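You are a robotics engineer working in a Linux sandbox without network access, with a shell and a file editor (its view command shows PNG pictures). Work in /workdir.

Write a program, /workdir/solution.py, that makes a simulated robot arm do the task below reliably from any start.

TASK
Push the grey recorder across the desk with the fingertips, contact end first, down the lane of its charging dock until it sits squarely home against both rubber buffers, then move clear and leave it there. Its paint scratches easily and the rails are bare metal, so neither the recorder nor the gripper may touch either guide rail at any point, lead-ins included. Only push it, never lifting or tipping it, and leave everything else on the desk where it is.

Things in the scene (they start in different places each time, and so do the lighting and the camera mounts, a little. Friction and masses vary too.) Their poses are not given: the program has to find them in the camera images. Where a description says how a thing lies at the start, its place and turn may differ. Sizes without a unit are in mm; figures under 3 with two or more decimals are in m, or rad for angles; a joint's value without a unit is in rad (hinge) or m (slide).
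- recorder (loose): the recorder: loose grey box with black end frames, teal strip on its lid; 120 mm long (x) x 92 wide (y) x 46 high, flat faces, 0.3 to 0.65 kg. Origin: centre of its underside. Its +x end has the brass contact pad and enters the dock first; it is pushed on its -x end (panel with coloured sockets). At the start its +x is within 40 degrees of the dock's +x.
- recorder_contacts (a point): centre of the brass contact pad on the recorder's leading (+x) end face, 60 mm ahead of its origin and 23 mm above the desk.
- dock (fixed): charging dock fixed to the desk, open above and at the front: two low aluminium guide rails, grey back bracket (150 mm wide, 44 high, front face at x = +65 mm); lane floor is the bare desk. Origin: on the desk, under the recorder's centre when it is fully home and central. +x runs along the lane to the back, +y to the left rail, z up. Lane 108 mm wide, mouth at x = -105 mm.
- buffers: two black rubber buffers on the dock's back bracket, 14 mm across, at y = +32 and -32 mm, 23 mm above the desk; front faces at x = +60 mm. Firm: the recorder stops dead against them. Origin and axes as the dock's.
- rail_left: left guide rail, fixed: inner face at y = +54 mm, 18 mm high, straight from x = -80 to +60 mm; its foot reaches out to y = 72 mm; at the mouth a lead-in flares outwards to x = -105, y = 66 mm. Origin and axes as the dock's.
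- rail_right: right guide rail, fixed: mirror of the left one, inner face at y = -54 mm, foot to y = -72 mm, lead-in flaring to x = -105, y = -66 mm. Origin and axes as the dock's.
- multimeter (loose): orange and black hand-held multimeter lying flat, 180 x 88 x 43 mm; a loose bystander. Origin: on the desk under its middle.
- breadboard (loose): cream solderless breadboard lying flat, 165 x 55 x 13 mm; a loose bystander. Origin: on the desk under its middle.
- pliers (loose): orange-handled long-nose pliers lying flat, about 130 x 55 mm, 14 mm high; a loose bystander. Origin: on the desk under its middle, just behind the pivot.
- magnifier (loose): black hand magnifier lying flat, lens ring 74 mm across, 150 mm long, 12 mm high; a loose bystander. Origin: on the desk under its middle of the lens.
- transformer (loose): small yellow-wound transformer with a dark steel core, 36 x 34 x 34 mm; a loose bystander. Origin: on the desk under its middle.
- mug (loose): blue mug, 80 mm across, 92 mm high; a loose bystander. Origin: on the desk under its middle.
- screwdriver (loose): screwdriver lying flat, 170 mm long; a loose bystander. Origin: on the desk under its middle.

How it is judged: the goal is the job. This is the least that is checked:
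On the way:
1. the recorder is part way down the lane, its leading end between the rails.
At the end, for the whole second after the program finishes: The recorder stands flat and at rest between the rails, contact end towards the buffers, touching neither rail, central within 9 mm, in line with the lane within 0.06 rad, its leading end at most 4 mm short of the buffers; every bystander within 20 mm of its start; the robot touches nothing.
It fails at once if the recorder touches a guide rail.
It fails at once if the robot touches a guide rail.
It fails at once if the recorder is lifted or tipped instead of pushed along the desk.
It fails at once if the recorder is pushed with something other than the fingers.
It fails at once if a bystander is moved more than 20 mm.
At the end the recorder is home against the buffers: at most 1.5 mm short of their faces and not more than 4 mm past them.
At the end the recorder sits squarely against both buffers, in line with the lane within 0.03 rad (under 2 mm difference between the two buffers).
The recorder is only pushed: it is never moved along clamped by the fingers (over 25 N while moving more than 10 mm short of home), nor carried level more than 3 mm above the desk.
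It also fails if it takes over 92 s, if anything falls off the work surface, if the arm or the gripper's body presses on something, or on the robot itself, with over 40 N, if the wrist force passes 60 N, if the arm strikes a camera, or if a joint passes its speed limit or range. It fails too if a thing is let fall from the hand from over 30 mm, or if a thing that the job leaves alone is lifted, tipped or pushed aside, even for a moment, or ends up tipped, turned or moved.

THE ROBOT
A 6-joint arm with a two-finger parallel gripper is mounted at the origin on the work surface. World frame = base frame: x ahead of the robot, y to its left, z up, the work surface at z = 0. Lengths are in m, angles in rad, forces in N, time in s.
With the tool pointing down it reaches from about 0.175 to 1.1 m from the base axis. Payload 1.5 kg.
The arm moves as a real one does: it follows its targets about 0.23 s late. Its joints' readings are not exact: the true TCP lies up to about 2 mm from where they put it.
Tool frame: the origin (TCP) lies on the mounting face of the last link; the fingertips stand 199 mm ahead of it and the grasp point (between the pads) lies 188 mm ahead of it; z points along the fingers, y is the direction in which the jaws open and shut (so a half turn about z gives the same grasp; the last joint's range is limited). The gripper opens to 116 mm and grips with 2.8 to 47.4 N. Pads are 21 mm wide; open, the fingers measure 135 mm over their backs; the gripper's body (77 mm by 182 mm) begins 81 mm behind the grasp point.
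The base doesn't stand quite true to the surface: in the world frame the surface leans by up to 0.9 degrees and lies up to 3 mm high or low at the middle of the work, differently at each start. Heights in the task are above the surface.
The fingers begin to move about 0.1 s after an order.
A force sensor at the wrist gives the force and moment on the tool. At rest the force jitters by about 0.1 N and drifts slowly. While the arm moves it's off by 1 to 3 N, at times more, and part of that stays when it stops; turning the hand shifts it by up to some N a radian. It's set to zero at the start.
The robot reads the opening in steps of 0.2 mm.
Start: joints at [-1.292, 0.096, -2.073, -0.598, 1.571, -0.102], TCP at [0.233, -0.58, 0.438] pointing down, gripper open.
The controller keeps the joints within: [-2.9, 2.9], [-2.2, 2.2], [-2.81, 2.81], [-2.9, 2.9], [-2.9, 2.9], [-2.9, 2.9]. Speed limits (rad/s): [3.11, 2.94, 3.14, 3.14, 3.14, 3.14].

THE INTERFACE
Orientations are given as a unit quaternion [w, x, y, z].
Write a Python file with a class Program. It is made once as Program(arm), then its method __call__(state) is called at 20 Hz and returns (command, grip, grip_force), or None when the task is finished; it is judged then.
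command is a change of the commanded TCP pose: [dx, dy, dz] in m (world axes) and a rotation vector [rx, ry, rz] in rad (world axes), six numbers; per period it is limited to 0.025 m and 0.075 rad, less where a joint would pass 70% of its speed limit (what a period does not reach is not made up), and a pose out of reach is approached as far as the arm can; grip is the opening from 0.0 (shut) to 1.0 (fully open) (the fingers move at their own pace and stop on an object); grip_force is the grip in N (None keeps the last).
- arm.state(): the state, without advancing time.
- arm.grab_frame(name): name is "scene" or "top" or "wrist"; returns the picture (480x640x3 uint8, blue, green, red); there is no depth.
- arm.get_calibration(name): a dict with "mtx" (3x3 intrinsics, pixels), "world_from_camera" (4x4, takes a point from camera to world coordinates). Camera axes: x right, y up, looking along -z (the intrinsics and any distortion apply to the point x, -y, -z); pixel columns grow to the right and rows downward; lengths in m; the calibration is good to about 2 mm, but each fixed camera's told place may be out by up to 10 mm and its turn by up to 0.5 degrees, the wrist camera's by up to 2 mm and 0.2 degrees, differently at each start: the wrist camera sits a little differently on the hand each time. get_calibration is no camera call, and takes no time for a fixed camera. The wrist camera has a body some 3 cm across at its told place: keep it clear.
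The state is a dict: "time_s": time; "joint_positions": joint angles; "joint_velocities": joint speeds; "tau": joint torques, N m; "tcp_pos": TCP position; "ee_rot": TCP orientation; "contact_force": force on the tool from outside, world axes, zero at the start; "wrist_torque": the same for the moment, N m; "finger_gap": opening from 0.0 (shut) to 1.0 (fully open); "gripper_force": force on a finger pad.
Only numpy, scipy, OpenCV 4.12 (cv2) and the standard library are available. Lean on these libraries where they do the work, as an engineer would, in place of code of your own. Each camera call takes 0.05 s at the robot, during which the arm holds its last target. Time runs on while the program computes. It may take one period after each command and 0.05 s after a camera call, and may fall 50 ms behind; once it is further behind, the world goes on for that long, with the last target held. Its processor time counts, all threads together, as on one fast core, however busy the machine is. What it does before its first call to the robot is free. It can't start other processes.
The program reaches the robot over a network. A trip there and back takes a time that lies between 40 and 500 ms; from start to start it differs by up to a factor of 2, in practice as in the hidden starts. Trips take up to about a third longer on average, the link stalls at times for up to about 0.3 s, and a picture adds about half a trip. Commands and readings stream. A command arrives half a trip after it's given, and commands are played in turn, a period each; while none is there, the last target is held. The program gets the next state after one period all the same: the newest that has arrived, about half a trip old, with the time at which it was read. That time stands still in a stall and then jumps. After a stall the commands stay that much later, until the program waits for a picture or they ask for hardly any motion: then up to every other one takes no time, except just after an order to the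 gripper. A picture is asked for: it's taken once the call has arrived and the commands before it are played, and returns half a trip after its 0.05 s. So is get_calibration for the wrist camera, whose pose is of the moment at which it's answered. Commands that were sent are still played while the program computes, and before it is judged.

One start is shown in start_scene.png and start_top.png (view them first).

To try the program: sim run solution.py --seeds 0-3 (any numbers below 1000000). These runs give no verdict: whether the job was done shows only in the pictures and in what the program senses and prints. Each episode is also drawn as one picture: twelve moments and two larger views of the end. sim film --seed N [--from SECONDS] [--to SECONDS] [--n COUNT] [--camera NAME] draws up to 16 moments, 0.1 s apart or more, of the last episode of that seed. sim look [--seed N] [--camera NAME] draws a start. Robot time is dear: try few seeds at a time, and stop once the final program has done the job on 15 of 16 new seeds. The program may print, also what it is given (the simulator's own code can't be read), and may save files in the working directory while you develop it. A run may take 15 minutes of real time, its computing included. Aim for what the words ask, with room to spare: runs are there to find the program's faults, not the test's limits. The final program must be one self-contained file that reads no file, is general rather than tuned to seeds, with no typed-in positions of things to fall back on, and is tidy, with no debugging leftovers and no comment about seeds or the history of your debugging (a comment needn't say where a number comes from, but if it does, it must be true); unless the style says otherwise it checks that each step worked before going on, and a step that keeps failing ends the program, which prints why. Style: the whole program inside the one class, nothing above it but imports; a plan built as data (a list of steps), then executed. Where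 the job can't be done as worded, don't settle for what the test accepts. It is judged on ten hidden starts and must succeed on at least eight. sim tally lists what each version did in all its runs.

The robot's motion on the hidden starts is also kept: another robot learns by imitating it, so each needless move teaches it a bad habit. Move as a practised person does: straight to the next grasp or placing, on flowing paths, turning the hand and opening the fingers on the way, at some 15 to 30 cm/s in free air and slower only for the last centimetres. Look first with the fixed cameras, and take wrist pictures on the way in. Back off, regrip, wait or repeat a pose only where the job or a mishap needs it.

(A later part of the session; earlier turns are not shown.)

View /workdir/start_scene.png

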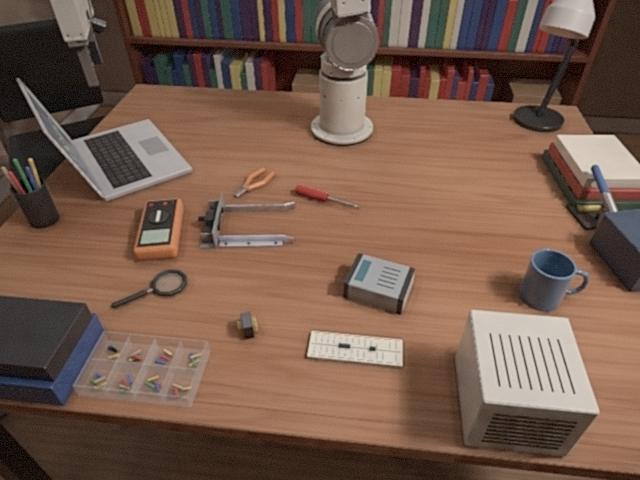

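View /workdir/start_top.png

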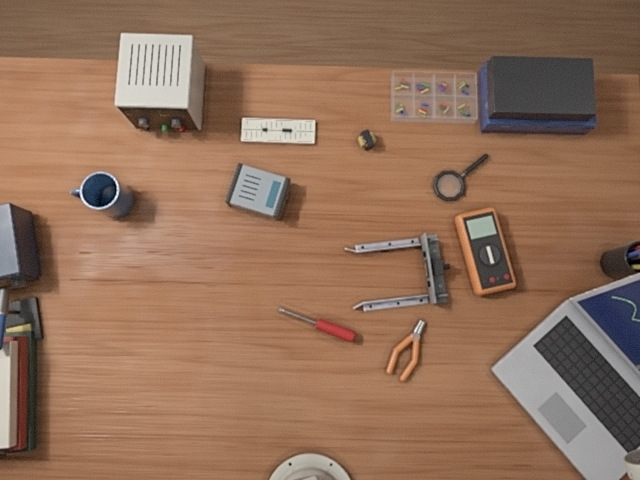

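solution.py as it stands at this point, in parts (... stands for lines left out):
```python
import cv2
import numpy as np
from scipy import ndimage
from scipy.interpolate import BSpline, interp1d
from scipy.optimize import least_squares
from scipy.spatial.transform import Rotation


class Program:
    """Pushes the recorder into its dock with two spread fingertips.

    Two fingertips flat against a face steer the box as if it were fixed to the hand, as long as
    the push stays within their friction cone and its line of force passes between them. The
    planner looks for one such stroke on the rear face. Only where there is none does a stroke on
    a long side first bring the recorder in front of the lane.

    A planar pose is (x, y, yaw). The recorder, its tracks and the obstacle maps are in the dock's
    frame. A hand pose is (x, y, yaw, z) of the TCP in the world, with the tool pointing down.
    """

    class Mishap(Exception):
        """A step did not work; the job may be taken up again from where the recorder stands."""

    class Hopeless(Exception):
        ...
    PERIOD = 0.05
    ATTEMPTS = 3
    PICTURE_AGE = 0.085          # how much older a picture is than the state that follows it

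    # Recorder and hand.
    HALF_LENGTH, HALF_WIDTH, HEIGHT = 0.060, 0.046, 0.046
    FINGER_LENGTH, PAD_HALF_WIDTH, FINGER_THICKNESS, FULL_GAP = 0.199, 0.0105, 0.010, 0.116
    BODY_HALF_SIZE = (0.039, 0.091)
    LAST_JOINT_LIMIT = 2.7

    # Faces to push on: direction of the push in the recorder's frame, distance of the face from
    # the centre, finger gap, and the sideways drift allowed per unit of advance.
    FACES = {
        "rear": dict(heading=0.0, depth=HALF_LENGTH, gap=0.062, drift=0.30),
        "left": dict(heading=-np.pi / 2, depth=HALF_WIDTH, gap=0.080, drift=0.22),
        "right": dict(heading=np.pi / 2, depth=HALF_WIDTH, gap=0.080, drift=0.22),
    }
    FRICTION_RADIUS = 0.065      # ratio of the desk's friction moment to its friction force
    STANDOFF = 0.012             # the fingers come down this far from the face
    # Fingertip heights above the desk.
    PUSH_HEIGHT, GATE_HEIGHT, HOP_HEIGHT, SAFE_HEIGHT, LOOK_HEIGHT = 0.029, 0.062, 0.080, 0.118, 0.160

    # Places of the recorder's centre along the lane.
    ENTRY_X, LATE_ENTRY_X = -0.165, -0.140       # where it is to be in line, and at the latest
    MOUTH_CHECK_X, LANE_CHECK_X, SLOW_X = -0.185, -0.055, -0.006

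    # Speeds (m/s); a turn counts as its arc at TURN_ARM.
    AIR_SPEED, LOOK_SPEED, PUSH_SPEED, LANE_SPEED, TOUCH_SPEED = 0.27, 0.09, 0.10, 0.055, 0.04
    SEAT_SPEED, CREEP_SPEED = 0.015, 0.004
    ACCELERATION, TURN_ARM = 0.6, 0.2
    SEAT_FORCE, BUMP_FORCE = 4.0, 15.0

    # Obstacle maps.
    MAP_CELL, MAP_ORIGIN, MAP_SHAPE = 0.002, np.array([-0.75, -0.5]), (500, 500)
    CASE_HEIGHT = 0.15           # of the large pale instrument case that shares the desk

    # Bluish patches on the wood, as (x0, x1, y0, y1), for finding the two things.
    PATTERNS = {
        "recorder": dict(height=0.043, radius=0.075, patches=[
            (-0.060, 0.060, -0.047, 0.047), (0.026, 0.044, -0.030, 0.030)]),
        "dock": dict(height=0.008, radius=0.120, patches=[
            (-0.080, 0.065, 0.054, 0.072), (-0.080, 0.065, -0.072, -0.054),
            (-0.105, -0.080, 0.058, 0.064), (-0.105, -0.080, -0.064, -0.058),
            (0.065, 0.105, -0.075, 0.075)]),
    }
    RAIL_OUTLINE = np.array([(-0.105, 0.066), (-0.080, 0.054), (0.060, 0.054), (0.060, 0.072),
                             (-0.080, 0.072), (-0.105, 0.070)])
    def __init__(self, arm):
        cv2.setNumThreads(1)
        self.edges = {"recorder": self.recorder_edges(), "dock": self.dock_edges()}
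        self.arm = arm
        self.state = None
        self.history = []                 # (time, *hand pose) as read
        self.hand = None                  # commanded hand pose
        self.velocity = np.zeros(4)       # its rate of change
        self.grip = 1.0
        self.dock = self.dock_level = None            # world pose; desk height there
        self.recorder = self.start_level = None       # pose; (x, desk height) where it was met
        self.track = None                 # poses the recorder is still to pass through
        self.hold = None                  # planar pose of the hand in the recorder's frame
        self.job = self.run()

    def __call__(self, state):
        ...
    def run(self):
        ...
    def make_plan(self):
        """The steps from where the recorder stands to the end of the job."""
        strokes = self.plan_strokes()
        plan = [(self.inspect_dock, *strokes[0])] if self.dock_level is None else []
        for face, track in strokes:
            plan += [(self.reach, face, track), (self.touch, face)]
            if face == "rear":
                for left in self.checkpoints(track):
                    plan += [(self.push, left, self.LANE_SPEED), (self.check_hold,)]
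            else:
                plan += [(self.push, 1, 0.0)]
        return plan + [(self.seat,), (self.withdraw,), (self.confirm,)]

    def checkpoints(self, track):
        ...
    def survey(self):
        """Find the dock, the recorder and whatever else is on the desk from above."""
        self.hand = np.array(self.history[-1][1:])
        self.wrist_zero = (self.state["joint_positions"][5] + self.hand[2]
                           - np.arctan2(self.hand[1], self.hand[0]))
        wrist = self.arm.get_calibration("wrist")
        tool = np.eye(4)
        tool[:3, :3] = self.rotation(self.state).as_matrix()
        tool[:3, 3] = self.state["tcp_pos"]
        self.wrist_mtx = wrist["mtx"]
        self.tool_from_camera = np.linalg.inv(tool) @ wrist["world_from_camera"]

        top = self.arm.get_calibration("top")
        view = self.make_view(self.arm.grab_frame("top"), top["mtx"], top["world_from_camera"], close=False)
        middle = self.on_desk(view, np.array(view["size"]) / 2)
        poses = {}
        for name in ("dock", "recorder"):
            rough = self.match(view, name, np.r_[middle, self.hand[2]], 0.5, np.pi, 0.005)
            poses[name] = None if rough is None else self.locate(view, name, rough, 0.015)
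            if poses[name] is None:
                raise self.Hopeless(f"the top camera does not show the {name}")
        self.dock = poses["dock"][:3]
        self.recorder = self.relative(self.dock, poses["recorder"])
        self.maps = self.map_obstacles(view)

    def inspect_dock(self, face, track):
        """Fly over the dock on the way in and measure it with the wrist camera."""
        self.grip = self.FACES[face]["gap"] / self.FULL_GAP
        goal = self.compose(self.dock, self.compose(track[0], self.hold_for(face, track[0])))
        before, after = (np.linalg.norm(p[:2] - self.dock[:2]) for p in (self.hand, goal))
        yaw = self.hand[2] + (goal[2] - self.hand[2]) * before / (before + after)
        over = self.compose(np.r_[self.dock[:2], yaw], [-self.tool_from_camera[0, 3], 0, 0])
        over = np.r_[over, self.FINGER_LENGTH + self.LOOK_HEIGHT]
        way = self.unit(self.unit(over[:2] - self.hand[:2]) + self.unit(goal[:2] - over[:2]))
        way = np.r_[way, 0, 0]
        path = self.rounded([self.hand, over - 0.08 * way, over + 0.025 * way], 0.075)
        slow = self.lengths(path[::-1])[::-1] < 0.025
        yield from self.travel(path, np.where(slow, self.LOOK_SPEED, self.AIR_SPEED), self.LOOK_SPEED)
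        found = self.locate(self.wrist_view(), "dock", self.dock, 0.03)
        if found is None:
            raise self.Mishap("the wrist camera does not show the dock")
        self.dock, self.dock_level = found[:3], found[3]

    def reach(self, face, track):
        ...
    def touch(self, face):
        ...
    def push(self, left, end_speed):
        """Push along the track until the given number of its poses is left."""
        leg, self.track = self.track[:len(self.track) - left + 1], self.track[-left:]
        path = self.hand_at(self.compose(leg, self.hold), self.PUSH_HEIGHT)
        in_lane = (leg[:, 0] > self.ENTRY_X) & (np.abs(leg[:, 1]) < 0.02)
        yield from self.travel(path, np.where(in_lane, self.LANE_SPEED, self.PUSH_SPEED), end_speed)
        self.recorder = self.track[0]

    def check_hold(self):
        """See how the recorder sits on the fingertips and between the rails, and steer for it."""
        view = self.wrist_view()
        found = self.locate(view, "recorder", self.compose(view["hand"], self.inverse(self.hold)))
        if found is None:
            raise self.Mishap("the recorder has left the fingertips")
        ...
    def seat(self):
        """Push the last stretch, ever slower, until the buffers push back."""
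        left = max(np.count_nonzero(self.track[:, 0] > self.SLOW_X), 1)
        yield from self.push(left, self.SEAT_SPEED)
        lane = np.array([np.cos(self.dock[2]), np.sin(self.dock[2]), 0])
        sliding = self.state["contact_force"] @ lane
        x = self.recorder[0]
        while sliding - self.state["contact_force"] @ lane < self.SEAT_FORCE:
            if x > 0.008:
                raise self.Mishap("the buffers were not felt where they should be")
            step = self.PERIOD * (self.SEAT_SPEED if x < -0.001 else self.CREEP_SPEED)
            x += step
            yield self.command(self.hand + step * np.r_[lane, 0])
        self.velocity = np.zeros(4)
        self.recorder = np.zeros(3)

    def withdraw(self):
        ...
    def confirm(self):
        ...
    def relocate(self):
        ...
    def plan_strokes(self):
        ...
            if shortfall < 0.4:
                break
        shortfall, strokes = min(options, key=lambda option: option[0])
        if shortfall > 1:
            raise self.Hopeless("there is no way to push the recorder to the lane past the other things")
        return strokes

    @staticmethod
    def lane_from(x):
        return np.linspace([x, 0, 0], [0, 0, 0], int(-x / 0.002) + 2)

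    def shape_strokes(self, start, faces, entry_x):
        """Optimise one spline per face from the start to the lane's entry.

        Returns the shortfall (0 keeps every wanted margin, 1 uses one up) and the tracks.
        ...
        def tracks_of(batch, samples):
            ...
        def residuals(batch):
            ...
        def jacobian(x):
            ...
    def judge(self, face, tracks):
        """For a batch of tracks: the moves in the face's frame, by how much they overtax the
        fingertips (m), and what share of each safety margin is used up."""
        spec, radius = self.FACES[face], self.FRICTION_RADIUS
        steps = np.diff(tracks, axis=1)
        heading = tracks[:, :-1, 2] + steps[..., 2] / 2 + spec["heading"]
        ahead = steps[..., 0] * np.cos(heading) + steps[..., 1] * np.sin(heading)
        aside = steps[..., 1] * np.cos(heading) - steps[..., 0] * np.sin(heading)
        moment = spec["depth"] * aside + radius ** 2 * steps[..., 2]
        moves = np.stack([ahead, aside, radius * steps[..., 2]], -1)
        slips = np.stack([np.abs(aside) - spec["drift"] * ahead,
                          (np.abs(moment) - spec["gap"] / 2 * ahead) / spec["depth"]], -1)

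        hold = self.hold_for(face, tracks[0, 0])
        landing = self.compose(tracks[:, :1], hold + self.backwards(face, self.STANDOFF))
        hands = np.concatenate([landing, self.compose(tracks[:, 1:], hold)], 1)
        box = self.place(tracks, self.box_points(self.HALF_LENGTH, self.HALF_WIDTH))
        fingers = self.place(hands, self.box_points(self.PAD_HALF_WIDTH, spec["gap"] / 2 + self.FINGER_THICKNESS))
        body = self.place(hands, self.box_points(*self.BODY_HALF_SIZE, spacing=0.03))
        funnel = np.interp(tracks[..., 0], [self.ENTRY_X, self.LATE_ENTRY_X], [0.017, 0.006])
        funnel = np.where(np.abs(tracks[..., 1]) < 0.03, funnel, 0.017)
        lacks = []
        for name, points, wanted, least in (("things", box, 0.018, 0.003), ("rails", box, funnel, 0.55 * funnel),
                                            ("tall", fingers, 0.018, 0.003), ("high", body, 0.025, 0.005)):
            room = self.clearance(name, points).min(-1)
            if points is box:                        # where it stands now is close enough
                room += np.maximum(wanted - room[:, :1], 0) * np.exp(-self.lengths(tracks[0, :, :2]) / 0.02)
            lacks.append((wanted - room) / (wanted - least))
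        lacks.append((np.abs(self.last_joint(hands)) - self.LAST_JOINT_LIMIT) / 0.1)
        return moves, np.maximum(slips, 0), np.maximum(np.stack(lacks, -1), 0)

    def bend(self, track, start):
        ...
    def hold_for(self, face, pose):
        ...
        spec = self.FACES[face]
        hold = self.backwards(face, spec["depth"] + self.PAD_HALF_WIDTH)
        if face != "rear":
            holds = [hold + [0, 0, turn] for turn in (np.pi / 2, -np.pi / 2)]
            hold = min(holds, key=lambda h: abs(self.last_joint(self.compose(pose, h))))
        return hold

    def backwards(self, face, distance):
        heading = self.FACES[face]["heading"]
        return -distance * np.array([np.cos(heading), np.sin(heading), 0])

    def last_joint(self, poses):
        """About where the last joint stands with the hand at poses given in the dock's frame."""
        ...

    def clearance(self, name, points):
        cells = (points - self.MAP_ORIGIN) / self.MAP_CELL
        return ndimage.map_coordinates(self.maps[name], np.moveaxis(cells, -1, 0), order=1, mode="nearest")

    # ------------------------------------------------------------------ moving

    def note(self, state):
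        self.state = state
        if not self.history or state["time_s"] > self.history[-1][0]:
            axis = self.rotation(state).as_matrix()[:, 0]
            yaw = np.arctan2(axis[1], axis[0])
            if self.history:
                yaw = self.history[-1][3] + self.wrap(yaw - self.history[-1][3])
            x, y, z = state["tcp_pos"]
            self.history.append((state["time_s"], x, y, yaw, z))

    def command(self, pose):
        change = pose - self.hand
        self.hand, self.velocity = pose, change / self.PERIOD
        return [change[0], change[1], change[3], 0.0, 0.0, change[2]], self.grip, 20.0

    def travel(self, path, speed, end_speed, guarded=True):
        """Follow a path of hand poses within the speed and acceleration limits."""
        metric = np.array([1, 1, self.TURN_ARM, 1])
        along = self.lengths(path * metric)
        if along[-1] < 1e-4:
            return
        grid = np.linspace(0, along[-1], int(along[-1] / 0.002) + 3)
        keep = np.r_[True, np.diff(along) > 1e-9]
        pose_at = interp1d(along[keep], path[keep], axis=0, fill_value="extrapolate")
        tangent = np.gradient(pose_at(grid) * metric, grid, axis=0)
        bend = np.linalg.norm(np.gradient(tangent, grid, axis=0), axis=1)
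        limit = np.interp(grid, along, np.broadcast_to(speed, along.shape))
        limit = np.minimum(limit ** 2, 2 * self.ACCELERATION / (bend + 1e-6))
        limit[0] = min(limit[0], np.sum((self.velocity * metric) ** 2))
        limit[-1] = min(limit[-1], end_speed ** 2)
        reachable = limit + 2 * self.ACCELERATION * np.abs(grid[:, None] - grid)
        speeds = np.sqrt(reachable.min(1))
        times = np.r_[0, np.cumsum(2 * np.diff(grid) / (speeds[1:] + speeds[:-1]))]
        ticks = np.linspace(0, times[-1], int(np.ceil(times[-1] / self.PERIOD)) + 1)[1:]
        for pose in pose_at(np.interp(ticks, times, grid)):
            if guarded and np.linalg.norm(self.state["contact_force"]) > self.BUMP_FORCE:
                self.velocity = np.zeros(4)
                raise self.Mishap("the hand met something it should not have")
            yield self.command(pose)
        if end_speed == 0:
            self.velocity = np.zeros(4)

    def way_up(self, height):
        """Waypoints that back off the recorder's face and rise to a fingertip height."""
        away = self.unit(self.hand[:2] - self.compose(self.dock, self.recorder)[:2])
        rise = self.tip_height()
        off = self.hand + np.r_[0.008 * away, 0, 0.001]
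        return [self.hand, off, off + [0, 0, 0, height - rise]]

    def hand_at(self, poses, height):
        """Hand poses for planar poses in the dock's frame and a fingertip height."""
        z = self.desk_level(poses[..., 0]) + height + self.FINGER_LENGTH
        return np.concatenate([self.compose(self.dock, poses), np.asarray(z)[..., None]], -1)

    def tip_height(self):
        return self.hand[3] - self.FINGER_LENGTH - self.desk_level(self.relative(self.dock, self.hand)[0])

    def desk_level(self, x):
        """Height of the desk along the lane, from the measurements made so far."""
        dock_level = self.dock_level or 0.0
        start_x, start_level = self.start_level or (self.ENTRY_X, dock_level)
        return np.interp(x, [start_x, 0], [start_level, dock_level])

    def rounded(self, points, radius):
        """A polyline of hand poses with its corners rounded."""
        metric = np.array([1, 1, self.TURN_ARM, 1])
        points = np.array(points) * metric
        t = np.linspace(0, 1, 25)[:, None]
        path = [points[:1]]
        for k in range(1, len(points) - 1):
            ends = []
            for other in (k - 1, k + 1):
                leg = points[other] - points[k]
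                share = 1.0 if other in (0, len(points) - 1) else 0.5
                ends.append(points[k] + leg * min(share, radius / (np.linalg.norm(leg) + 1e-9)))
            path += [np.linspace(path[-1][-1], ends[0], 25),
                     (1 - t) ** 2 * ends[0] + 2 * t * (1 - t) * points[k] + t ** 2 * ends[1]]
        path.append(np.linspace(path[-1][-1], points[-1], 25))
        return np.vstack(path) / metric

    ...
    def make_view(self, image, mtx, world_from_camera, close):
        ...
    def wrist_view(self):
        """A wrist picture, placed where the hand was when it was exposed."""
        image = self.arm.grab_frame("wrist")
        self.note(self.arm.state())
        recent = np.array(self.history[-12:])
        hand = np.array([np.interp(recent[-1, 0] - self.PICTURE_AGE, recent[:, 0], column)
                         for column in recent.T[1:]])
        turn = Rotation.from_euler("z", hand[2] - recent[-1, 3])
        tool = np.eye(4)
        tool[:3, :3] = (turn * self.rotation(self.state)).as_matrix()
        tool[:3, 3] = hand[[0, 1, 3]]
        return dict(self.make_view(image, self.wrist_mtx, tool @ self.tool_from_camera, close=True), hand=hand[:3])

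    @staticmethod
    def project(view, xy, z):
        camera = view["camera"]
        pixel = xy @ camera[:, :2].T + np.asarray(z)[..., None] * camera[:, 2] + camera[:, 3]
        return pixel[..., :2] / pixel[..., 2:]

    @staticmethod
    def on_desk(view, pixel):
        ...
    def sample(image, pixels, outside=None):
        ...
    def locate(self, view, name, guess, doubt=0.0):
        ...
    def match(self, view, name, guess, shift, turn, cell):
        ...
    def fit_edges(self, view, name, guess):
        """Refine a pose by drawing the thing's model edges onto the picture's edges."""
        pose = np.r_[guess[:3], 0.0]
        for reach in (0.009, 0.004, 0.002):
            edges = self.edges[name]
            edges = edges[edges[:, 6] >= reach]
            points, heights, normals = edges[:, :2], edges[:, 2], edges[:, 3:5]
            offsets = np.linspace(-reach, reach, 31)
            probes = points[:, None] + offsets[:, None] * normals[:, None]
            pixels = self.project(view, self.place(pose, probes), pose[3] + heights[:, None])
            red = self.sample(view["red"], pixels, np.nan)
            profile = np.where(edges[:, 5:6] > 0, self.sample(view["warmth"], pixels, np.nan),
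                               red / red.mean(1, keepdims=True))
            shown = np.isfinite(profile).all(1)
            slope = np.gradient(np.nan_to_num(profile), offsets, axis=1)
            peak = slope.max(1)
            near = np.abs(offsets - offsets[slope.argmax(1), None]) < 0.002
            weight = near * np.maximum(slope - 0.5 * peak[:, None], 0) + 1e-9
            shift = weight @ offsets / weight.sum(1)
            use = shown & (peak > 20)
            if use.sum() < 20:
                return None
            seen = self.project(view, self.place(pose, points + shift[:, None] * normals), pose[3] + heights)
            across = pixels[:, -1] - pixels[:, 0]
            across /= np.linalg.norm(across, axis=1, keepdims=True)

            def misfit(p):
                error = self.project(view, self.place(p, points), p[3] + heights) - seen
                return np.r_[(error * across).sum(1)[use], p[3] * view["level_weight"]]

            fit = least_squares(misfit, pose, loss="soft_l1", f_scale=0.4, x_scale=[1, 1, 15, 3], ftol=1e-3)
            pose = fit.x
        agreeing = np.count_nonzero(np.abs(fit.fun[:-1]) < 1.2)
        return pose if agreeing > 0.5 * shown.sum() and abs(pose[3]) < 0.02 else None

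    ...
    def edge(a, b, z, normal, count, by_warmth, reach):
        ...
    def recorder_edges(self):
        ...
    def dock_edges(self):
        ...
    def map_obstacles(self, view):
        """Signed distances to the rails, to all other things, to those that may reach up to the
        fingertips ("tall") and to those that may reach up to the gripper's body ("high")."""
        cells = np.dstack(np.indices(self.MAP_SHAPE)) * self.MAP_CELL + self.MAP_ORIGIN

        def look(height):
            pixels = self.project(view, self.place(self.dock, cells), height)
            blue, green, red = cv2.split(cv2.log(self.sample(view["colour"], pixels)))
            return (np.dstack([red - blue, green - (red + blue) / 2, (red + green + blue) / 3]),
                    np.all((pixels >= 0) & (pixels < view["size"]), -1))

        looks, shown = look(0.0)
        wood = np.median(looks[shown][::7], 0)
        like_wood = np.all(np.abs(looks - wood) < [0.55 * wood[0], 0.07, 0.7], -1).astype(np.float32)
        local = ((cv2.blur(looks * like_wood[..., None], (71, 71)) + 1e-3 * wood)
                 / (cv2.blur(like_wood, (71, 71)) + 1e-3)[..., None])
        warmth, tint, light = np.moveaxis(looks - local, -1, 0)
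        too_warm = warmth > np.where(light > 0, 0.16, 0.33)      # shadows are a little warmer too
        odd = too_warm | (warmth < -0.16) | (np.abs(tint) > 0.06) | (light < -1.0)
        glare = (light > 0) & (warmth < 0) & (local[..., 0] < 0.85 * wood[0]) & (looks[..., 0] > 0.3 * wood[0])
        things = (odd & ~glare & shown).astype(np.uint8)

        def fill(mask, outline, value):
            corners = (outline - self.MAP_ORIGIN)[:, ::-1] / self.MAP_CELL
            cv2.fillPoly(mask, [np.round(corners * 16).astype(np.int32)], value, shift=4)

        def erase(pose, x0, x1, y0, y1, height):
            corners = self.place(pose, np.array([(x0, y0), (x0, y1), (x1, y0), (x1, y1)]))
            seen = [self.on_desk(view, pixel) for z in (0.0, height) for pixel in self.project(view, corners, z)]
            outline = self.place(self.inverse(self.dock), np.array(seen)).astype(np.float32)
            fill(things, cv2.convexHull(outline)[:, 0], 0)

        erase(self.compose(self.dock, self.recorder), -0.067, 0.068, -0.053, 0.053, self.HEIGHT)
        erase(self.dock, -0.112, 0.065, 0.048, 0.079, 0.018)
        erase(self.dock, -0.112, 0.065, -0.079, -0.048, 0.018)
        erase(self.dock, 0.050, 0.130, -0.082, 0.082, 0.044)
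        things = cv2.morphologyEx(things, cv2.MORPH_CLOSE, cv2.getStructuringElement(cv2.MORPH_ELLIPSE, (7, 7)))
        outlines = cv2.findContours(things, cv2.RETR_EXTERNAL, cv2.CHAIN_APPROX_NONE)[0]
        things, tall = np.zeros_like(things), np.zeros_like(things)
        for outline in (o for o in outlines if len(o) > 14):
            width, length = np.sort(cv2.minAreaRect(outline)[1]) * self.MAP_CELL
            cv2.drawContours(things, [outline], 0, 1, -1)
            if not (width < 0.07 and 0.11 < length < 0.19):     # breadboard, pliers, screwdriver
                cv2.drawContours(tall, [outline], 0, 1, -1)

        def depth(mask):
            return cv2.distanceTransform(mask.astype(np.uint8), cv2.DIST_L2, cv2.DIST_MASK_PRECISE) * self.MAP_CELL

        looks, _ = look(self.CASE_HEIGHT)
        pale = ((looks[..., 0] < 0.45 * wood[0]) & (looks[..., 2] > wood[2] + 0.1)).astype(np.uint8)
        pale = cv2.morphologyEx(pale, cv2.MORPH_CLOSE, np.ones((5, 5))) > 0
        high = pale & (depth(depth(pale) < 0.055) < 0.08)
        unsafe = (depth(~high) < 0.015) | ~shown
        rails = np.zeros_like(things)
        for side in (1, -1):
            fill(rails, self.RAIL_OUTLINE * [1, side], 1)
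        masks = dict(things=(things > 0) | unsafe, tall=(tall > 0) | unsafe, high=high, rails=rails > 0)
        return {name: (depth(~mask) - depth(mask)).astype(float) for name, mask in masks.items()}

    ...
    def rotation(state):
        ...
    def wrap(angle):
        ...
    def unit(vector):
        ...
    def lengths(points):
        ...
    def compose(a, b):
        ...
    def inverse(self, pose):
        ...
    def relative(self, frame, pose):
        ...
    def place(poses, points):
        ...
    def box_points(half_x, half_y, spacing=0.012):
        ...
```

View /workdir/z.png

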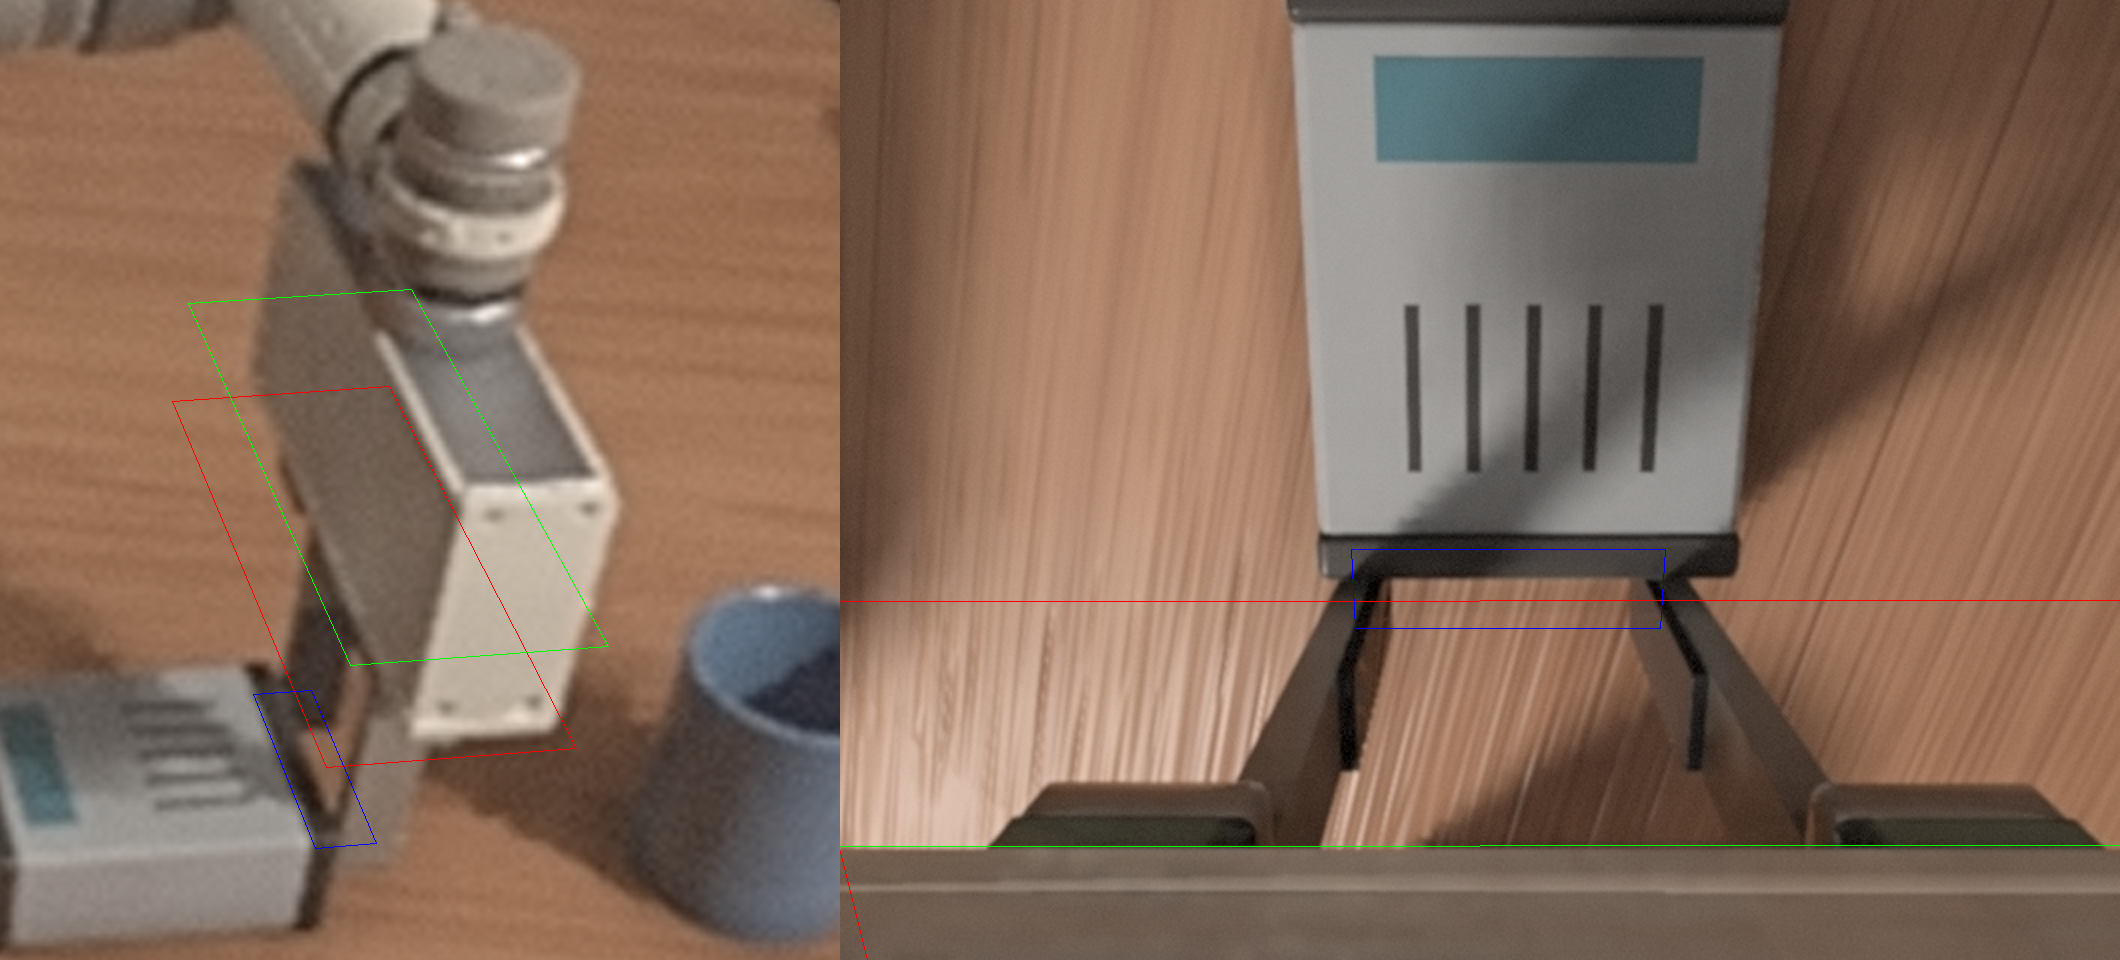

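```bash
cd /workdir; python3 - <<'E'
s=open('solution.py').read()
def rep(a,b,n=1):
    global s
    assert s.count(a)==n,(a,s.count(a)); s=s.replace(a,b)
def between(a,b,new):
    global s
    i=s.index(a); j=s.index(b,i); s=s[:i]+new+s[j:]
rep("CASE_HEIGHT = 0.15 ","CASE_HEIGHT = 0.13 ")
rep("0.45 * wood[0]) & (looks","0.28 * wood[0]) & (looks")
rep("frame. A hand pose is (x, y, yaw, z) of the TCP in the world, with the tool pointing down.",
    "frame. A hand pose is (x, y, yaw, z, pitch, roll) in the world, of the pivot: the point between\n    the fingers that is level with the recorder's lid during a push.")
rep("import Rotation\n","import Rotation, Slerp\n")
rep('''    BODY_HALF_SIZE = (0.039, 0.091)
''','''    PIVOT_ABOVE_TIPS, BODY_ABOVE_PIVOT, BODY_HALF_SIZE = 0.017, 0.075, (0.039, 0.091)
    MAX_PITCH, MAX_ROLL = 0.32, 0.22
''')
rep('''    ACCELERATION, TURN_ARM = 0.6, 0.2
''','''    ACCELERATION = 0.6
    METRIC = np.array([1, 1, 0.2, 1, 0.2, 0.2])
''')
rep("a turn counts as its arc at TURN_ARM.","METRIC counts a turn as its arc at 0.2 m.")
rep("self.history = []                 # (time, *hand pose) as read","self.history = []                 # the latest states")
rep("np.zeros(4)","np.zeros(6)",4)
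rep("        self.hand = np.array(self.history[-1][1:])\n","        tool = self.tool_at(self.state[\"time_s\"])\n        self.hand = self.hand_from_tool(tool)\n")
between("        tool = np.eye(4)\n        tool[:3, :3] = self.rotation(self.state)","        self.wrist_mtx","")
rep("over = np.r_[over, self.FINGER_LENGTH + self.LOOK_HEIGHT]","over = np.r_[over, self.LOOK_HEIGHT + self.PIVOT_ABOVE_TIPS, 0, 0]")
rep("way = np.r_[way, 0, 0]","way = np.r_[way, 0, 0, 0, 0]")
rep("self.lengths(path[::-1])[::-1]","self.lengths(path[::-1, :2])[::-1]")
rep("self.hand + step * np.r_[lane, 0]","self.hand + step * np.r_[lane, 0, 0, 0]")
rep('''        body = self.place(hands, self.box_points(*self.BODY_HALF_SIZE, spacing=0.03))
''','''        shift = np.pad(self.BODY_ABOVE_PIVOT * self.lean(hands, hold), [(0, 0), (0, 0), (0, 1)])
        body = self.place(self.compose(hands, shift), self.box_points(*self.BODY_HALF_SIZE, spacing=0.03))
''')
rep('("high", body, 0.025, 0.005)','("high", body, 0.012, 0.0)')
rep('''    def backwards(self''','''    def lean(self, hands, hold):
        """Lean, along the hand's x and y, that keeps the gripper's body off high things.
        The hand may lean sideways or over the recorder, which leaves the contact where it is."""
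        body = self.place(hands, self.box_points(*self.BODY_HALF_SIZE, spacing=0.03))
        need = np.maximum(0.02 - self.clearance("high", body).min(-1), 0) / self.BODY_ABOVE_PIVOT
        around = self.clearance("high", self.place(hands, 0.03 * np.vstack([np.eye(2), -np.eye(2)])))
        away = (around[..., :2] - around[..., 2:]) / 0.06
        pitch = np.copysign(self.MAX_PITCH, self.inverse(hold)[0])
        return np.clip(need[..., None] * away, [min(pitch, 0), -self.MAX_ROLL], [max(pitch, 0), self.MAX_ROLL])

    def backwards(self''')
between("    def note(self","    def travel(",'''    def note(self, state):
        self.state = state
        if not self.history or state["time_s"] > self.history[-1]["time_s"]:
            self.history = self.history[-9:] + [state]

    def tool_at(self, time):
        """The tool's 4x4 pose at a recent time, between the states read around it."""
        times = [state["time_s"] for state in self.history]
        time = np.clip(time, times[0], times[-1])
        turns = Rotation.from_quat([np.roll(state["ee_rot"], -1) for state in self.history])
        tool = np.eye(4)
        tool[:3, :3] = (Slerp(times, turns)(time) if len(times) > 1 else turns[0]).as_matrix()
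        tool[:3, 3] = [np.interp(time, times, [state["tcp_pos"][k] for state in self.history]) for k in range(3)]
        return tool

    def hand_from_tool(self, tool):
        x, y, z = tool[:3, 3] + tool[:3, 2] * (self.FINGER_LENGTH - self.PIVOT_ABOVE_TIPS)
        yaw, pitch, roll = Rotation.from_matrix(tool[:3, :3]).as_euler("ZYX")
        if self.hand is not None:
            yaw = self.hand[2] + self.wrap(yaw - self.hand[2])
        return np.array([x, y, yaw, z, pitch, self.wrap(roll - np.pi)])

    def command(self, pose):
        both = np.array([self.hand, pose])
        turns = Rotation.from_euler("ZYX", both[:, [2, 4, 5]] + [0, 0, np.pi])
        tcps = both[:, [0, 1, 3]] - turns.apply([0, 0, self.FINGER_LENGTH - self.PIVOT_ABOVE_TIPS])
        self.hand, self.velocity = pose, (pose - self.hand) / self.PERIOD
        return np.r_[tcps[1] - tcps[0], (turns[1] * turns[0].inv()).as_rotvec()], self.grip, 20.0

''')
rep("        metric = np.array([1, 1, self.TURN_ARM, 1])\n","",2)
s=s.replace("* metric","* self.METRIC").replace("/ metric","/ self.METRIC")
between("        rise = self.tip_height()","    def desk_level",'''        off = self.hand + np.r_[0.008 * away, 0, 0.001, 0, 0]
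        up = np.r_[off[:3], self.hand[3] + height - self.tip_height(), 0, 0]
        return [self.hand, off, up]

    def hand_at(self, poses, height):
        """Hand poses for planar poses in the dock's frame and a fingertip height."""
        z = self.desk_level(poses[..., 0]) + height + self.PIVOT_ABOVE_TIPS
        tilt = self.lean(poses, self.hold) * [1, -1] * (height < self.GATE_HEIGHT)
        return np.concatenate([self.compose(self.dock, poses), np.asarray(z)[..., None], tilt], -1)

    def tip_height(self):
        return self.hand[3] - self.PIVOT_ABOVE_TIPS - self.desk_level(self.relative(self.dock, self.hand)[0])

''')
between("        recent = np.array(self.history[-12:])","    @staticmethod\n    def project",'''        tool = self.tool_at(self.state["time_s"] - self.PICTURE_AGE)
        view = self.make_view(image, self.wrist_mtx, tool @ self.tool_from_camera, close=True)
        return dict(view, hand=self.hand_from_tool(tool)[:3])

''')
between("    @staticmethod\n    def rotation","    @staticmethod\n    def wrap","")
rep("np.moveaxis(cells, -1, 0), order=1, mode=\"nearest\")","np.moveaxis(cells, -1, 0), order=1, mode=\"nearest\")")
open('solution.py','w').write(s)
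E
python3 off.py 0 24 | grep -E "^(0|11|14|15|21|22) "
cat > hook.py <<'E'


import pickle as _pk
_P=Program
class Program(_P):
    def __init__(s,arm):
        super().__init__(arm); s.L=[]; s.V=[]
    def __call__(s,st):
        try: r=super().__call__(st)
        except Exception:
            s.dump(); raise
        s.L.append((st,None if s.hand is None else s.hand.copy(),getattr(s,'cur','')))
        if r is None: s.dump()
        return r
    def dump(s): _pk.dump(dict(L=s.L,V=s.V),open('data/run.pkl','wb'))
    def make_plan(s):
        P=super().make_plan(); print('start',(s.recorder*[1e3,1e3,57.3]).round(),[p[1] for p in P if p[0].__name__=='reach'])
        def w(f):
            def g(*a):
                s.cur=f.__name__
                yield from f(*a)
                if s.cur=='seat': print('  seat t',s.state['time_s'],'cmd x',(s.relative(s.dock,s.compose(s.hand,s.inverse(s.hold)))*1e3).round(1))
            return g
        return [(w(p[0]),*p[1:]) for p in P]
    def make_view(s,image,mtx,T,close):
        s.V.append((image,mtx,T,close,getattr(s,'cur',''),[])); return super().make_view(image,mtx,T,close)
    def locate(s,view,name,guess,doubt=0.0):
        r=super().locate(view,name,guess,doubt); s.V[-1][-1].append((name,guess,doubt,r))
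        if 'hand' in view:
            x=''
            if r is not None and name=='recorder' and s.cur=='check_hold': x=(s.relative(view['hand'],r)*1e3).round(1)
            print(' ',round(s.state['time_s'],2),s.cur,name,None if r is None else ((s.relative(guess,r)*1e3).round(1),round(float(r[3])*1e3,1)),x)
        return r
E
cat > go.sh <<'E'
cat solution.py hook.py > dev.py
for s in "$@"; do sim run dev.py --seeds $s; mv data/run.pkl data/r$s.pkl; done
E
bash go.sh 6
```

```text
0 [-384.  161.   16.] [('rear', 0.14)] 0.26 0.06
11 [-476.  108.   -8.] [('rear', 0.0)] 0.26 0.03
14 [-332.   36.   15.] [('rear', 0.01)] 0.23 0.06
15 [-144. -246.    6.] [('rear', 18.44), ('right', 0.91), ('left', 54.23)] 0.23 0.4
21 [-304.   70.   -2.] [('rear', 0.37)] 0.25 0.04
22 [-304.  222.   10.] [('rear', 7.52), ('left', 0.12)] 0.25 0.13
seed 6: ran (20.29 s, 0.33 s of it while the program computed)
  peaks (forces smoothed over 0.04 s; joint_speed as a share of its limit): {'wrist_N': 18.59, 'joint_speed': 0.23}
  printed:
    start [-327.   79.    1.] ['rear']
      3.43 inspect_dock dock (array([-0.7,  1. ,  3.3]), 6.4) 
      5.17 reach recorder (array([2.4, 1.6, 0.1]), 0.6) 
      6.97 check_hold recorder (array([ 0.9, -0.6, -1.3]), 1.4) [71.4 -0.6 -1.3]
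      8.16 check_hold recorder (array([-0. ,  0.2,  0.2]), 1.9) [71.4 -0.4 -1.1]
      10.7 check_hold recorder (array([-0.1, -0.1, -1.2]), 1.8) [71.3 -0.5 -2.3]
      10.7 check_hold dock (array([-1.5,  0.2,  0.6]), 5.3) 
      seat t 12.35 cmd x [0.9 0.  0. ]
      13.29 confirm dock None 
      13.29 confirm recorder (array([-0.4,  0.4, -1.6]), -0.6) 
    Mishap: the recorder cannot be seen in the dock
      13.43 confirm recorder (array([-0.5,  0.6, -1.4]), -0.3) 
    start [-0.  1. -0.] ['rear']
      14.12 reach recorder (array([ 0.2, -1. ,  0.6]), 0.7) 
      seat t 15.0667 cmd x [ 1.5 -0.4 -0.8]
      16.01 confirm dock None 
      16.01 confirm recorder (array([-0.4,  0.5, -2.7]), -0.6) 
    Mishap: the recorder cannot be seen in the dock
      16.14 confirm recorder (array([-0.5,  0.7, -2.9]), -0.0) 
    start [-1.  1. -0.] ['rear']
      16.83 reach recorder (array([ 0.3, -1.3,  0.4]), 0.4) 
      seat t 17.8833 cmd x [ 1.9 -0.6 -2.4]
      18.97 confirm dock None 
      18.97 confirm recorder (array([-0.3,  1.2, -5.8]), -3.3) 
    Mishap: the recorder cannot be seen in the dock
    Stopped: 3 attempts failed
seed 6 drawn, picture: /workdir/pics/film_28_6.png
1 run
```

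```bash
cd /workdir; cat > vw.py <<'E'
import sys,pickle,cv2,numpy as np
from solution import Program
D=pickle.load(open(f'data/r{sys.argv[1]}.pkl','rb')); p=Program(None); I=[]
for img,mtx,T,close,tag,ls in D['V'][1:10]:
    v=p.make_view(img,mtx,T,close); im=img.copy()
    for name,g,d,r in ls:
        q=r if r is not None else np.r_[g[:3],0]; E=p.edges[name]
        for u in p.project(v,p.place(q,E[:,:2]),q[3]+E[:,2]): cv2.circle(im,tuple(np.round(u*16).astype(int)),12,(0,255,0) if r is not None else (0,0,255),-1,cv2.LINE_AA,4)
    cv2.putText(im,tag,(5,470),0,.8,(255,255,255),2); I.append(im)
I=I[:int(sys.argv[2])] if len(sys.argv)>2 else I
while len(I)%3: I.append(I[0]*0)
cv2.imwrite('m1.png',np.vstack([np.hstack(I[k:k+3]) for k in range(0,len(I),3)]))
E
python3 vw.py 6 6; python3 -c "
import pickle,numpy as np
L=pickle.load(open('data/r6.pkl','rb'))['L']
for st,h,c in L:
  if 11.5<st['time_s']<13.2: print(st['time_s'],c,(h[[0,1,3]]*1e3).round(1),(st['tcp_pos']*1e3).round(1),st['contact_force'].round(1))"
```

View /workdir/m1.png

```text
11.55 seat [441.9 -23.9  51. ] [442.8  -8.1 233.5] [ 1.4  0.4 -0.6]
11.6 seat [441.8 -24.7  51. ] [442.7 -10.8 233.5] [ 1.3  0.  -0.8]
11.65 seat [441.8 -25.4  51. ] [442.5 -13.4 233.6] [ 1.6 -0.2 -1.1]
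11.7 seat [441.7 -26.2  51. ] [442.4 -16.  233.7] [ 2.4  0.2 -1.1]
11.75 seat [441.7 -26.9  51. ] [442.3 -18.3 233.7] [ 2.   0.  -0.7]
11.8 seat [441.7 -27.7  51. ] [442.2 -20.4 233.8] [ 1.7  0.1 -0.6]
11.85 seat [441.6 -28.4  51. ] [442.1 -22.1 233.8] [ 2.   0.  -0.7]
11.9 seat [441.6 -29.2  51. ] [442.  -23.4 233.8] [ 1.  -0.  -0.8]
11.95 seat [441.6 -29.4  51. ] [441.9 -24.5 233.8] [ 1.3 -0.2 -1.2]
12.0 seat [441.5 -29.6  51. ] [441.9 -25.5 233.8] [ 1. -0. -1.]
12.05 seat [441.5 -29.8  51. ] [441.8 -26.3 233.8] [ 1.1  0.3 -1.1]
12.1 seat [441.5 -30.   51. ] [441.8 -27.1 233.8] [ 1.1  0.2 -1. ]
12.15 seat [441.5 -30.2  51. ] [441.7 -27.8 233.8] [ 1.4  0.3 -1. ]
12.2 seat [441.5 -30.4  51. ] [441.7 -28.4 233.8] [ 1.4  0.3 -1. ]
12.25 seat [441.5 -30.6  51. ] [441.7 -28.9 233.8] [ 1.4 -0.1 -1.2]
12.3 seat [441.5 -30.8  51. ] [441.6 -29.2 233.8] [ 1.6  1.6 -0.8]
12.35 withdraw [441.5 -29.6  51.2] [441.6 -29.4 233.8] [ 2.3  5.6 -0.4]
12.4 withdraw [441.6 -28.   52.1] [441.6 -29.5 233.8] [1.4 6.6 0.6]
12.45 withdraw [441.8 -25.7  54.7] [441.6 -29.6 233.8] [1.1 7.3 1.3]
12.5 withdraw [441.9 -24.   59.4] [441.6 -29.7 233.8] [1.1 7.9 1.9]
12.55 withdraw [441.9 -23.   65.8] [441.6 -29.7 233.8] [1.6 7.7 0.1]
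12.6 withdraw [442.  -22.8  73.7] [441.6 -29.7 234.1] [ 1.4  6.8 -1.9]
12.65 withdraw [442.  -22.8  83.1] [441.6 -29.7 235. ] [-0.6  6.9 -1.9]
12.7 withdraw [442.  -22.8  93.9] [441.4 -29.6 236.3] [ 0.4  1.4 -2.8]
12.75 withdraw [442.  -22.8 104.8] [441.4 -29.2 238.7] [ 0.3 -0.5 -0.9]
12.8 withdraw [442.  -22.8 114.1] [441.5 -28.4 242.5] [-0.2 -0.7 -0.5]
12.85 withdraw [442.  -22.8 122.1] [441.5 -27.6 247.9] [-0.  -0.8 -0.7]
12.9 withdraw [442.  -22.8 128.6] [441.3 -27.  254.6] [ 0.4 -0.4 -0.8]
12.95 withdraw [442.  -22.8 133.6] [440.9 -26.4 262.3] [ 1.7 -1.3  0.2]
13.0 withdraw [442.  -22.8 137.1] [440.2 -26.  270.6] [ 0.7 -2.  -0.7]
13.05 withdraw [442.  -22.8 138.9] [439.4 -25.6 279. ] [ 2.2 -1.4 -1.4]
13.1 withdraw [442.  -22.8 140.1] [438.8 -25.4 287.3] [ 1.  -1.1  0.7]
13.15 reach [442.1 -21.7 140.1] [438.6 -25.3 295.3] [ 2.1  0.4 -0.1]
```

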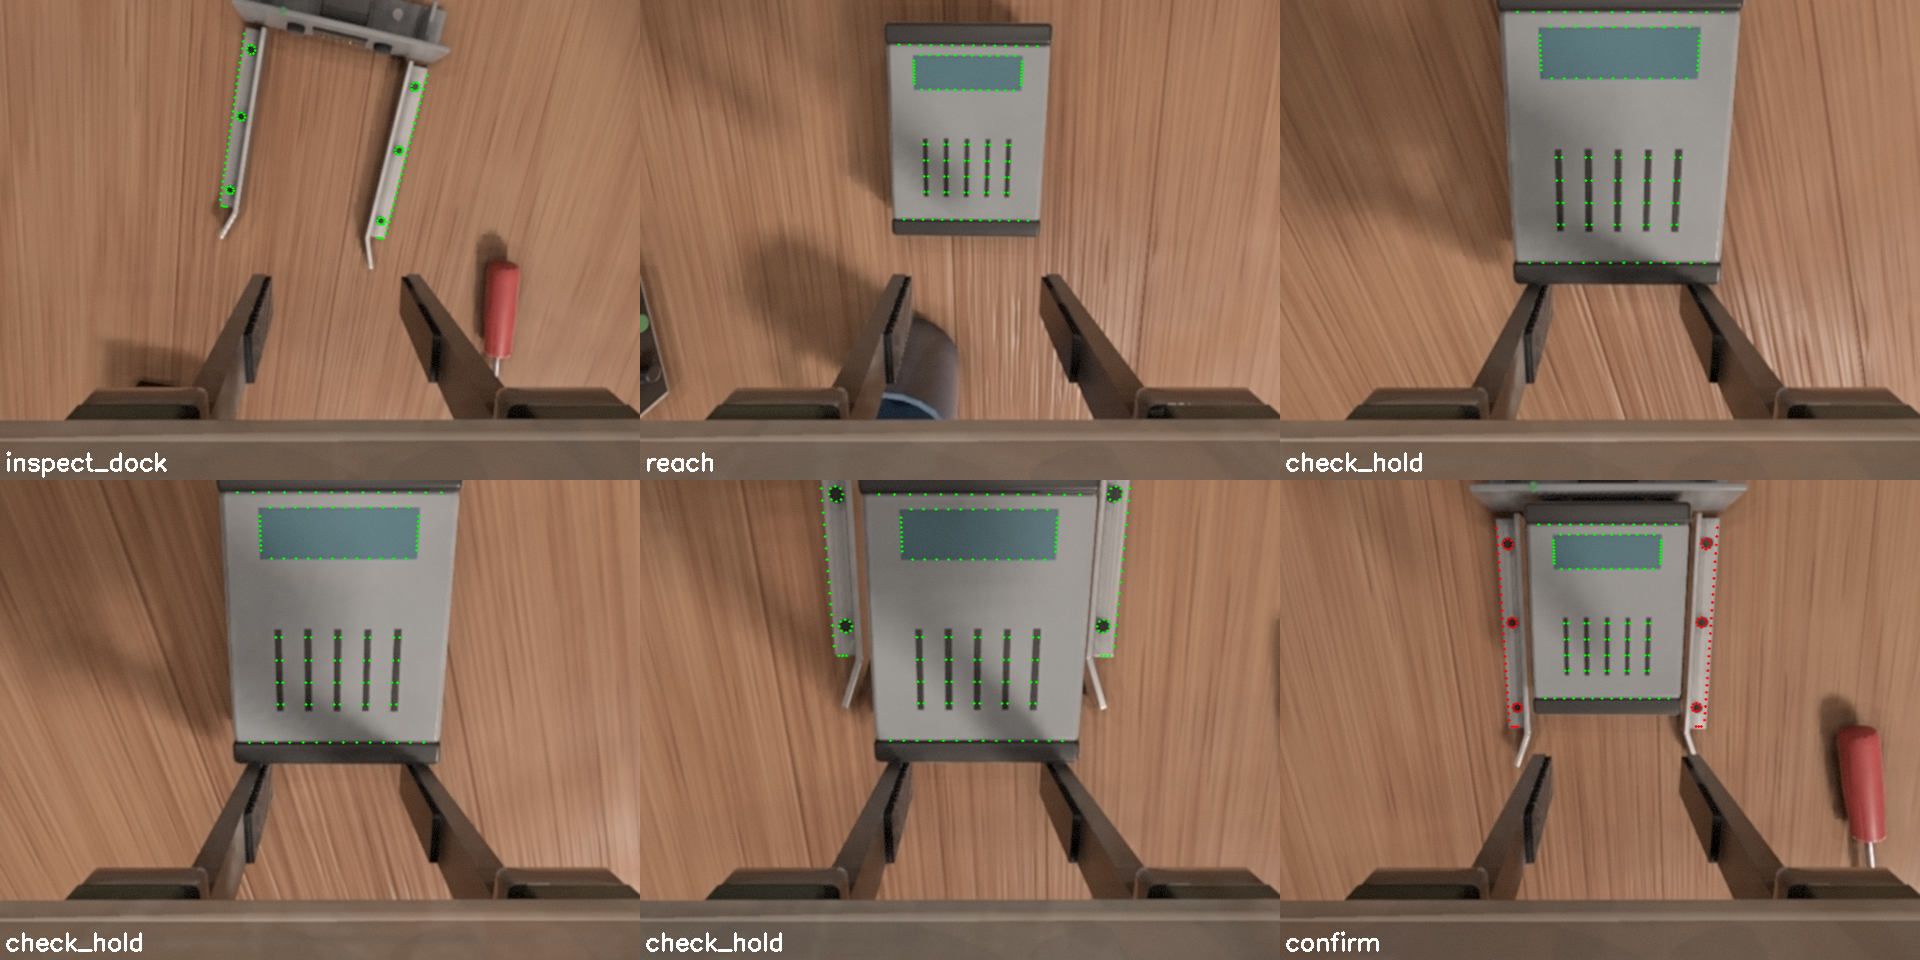

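```bash
cd /workdir; cat > cal.py <<'E'
import sys,pickle,cv2,numpy as np
from solution import Program
src=open('solution.py').read().replace("        agreeing =","        self.last=(edges,shift,use)\n        agreeing =")
ns={};exec(src,ns); p=ns['Program'](None)
for seed in sys.argv[1:]:
  D=pickle.load(open(f'data/r{seed}.pkl','rb'))
  for img,mtx,T,close,tag,ls in D['V'][1:]:
    g={l[0]:l[1] for l in ls}
    if 'dock' not in g: continue
    v=p.make_view(img,mtx,T,close); d=p.fit_edges(v,'dock',g['dock']); E,sh,use=p.last
    foot=use&(E[:,5]>0)&(E[:,3]==0); end=use&(E[:,5]>0)&(E[:,3]!=0); o=[]
    for x in (-.065,-.005,.045):
        m=use&(E[:,5]==0)&(abs(E[:,0]-x)<.01)
        if m.sum()>8: o.append((np.linalg.lstsq(np.c_[E[m,3],E[m,4]*np.sign(E[m,1]),np.ones(m.sum())],sh[m],rcond=None)[0]*1e3).round(2))
    print(seed,tag,'z',round(d[3]*1e3,1),'foot',round(np.median(sh[foot])*1e3,2),'end',round(np.median(sh[end])*1e3,2),*o)
    if 'recorder' in g:
        r=p.fit_edges(v,'recorder',g['recorder'] if tag!='confirm' else d); print('      rec z',round(r[3]*1e3,1),(p.relative(d,r)*1e3).round(2))
E
python3 cal.py 6
```

```text
6 inspect_dock z 6.4 foot 0.19 end 0.51 [ 0.53 -0.68 -0.21] [ 0.23 -0.61 -0.07] [-0.19 -0.73  0.02]
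6 check_hold z 5.3 foot 0.15 end 0.56 [ 0.29 -0.34  0.1 ] [ 0.05 -0.41  0.28]
      rec z 1.8 [-64.02  -0.18  -1.76]
6 confirm z 4.3 foot 0.19 end 0.69 [ 0.48 -0.6  -0.03] [ 0.08 -0.49  0.08] [-0.19 -0.59  0.13]
      rec z -0.6 [-0.41  0.88 -1.65]
6 confirm z 4.3 foot 0.17 end 0.76 [ 0.46 -0.63 -0.01] [ 0.1  -0.56  0.14] [-0.17 -0.56  0.14]
      rec z -0.6 [-0.42  0.9  -2.81]
6 confirm z 1.6 foot 0.17 end 0.66 [ 0.41 -0.66  0.01] [ 0.14 -0.57  0.11] [-0.12 -0.63  0.17]
      rec z -3.3 [-0.56  0.89 -5.83]
```

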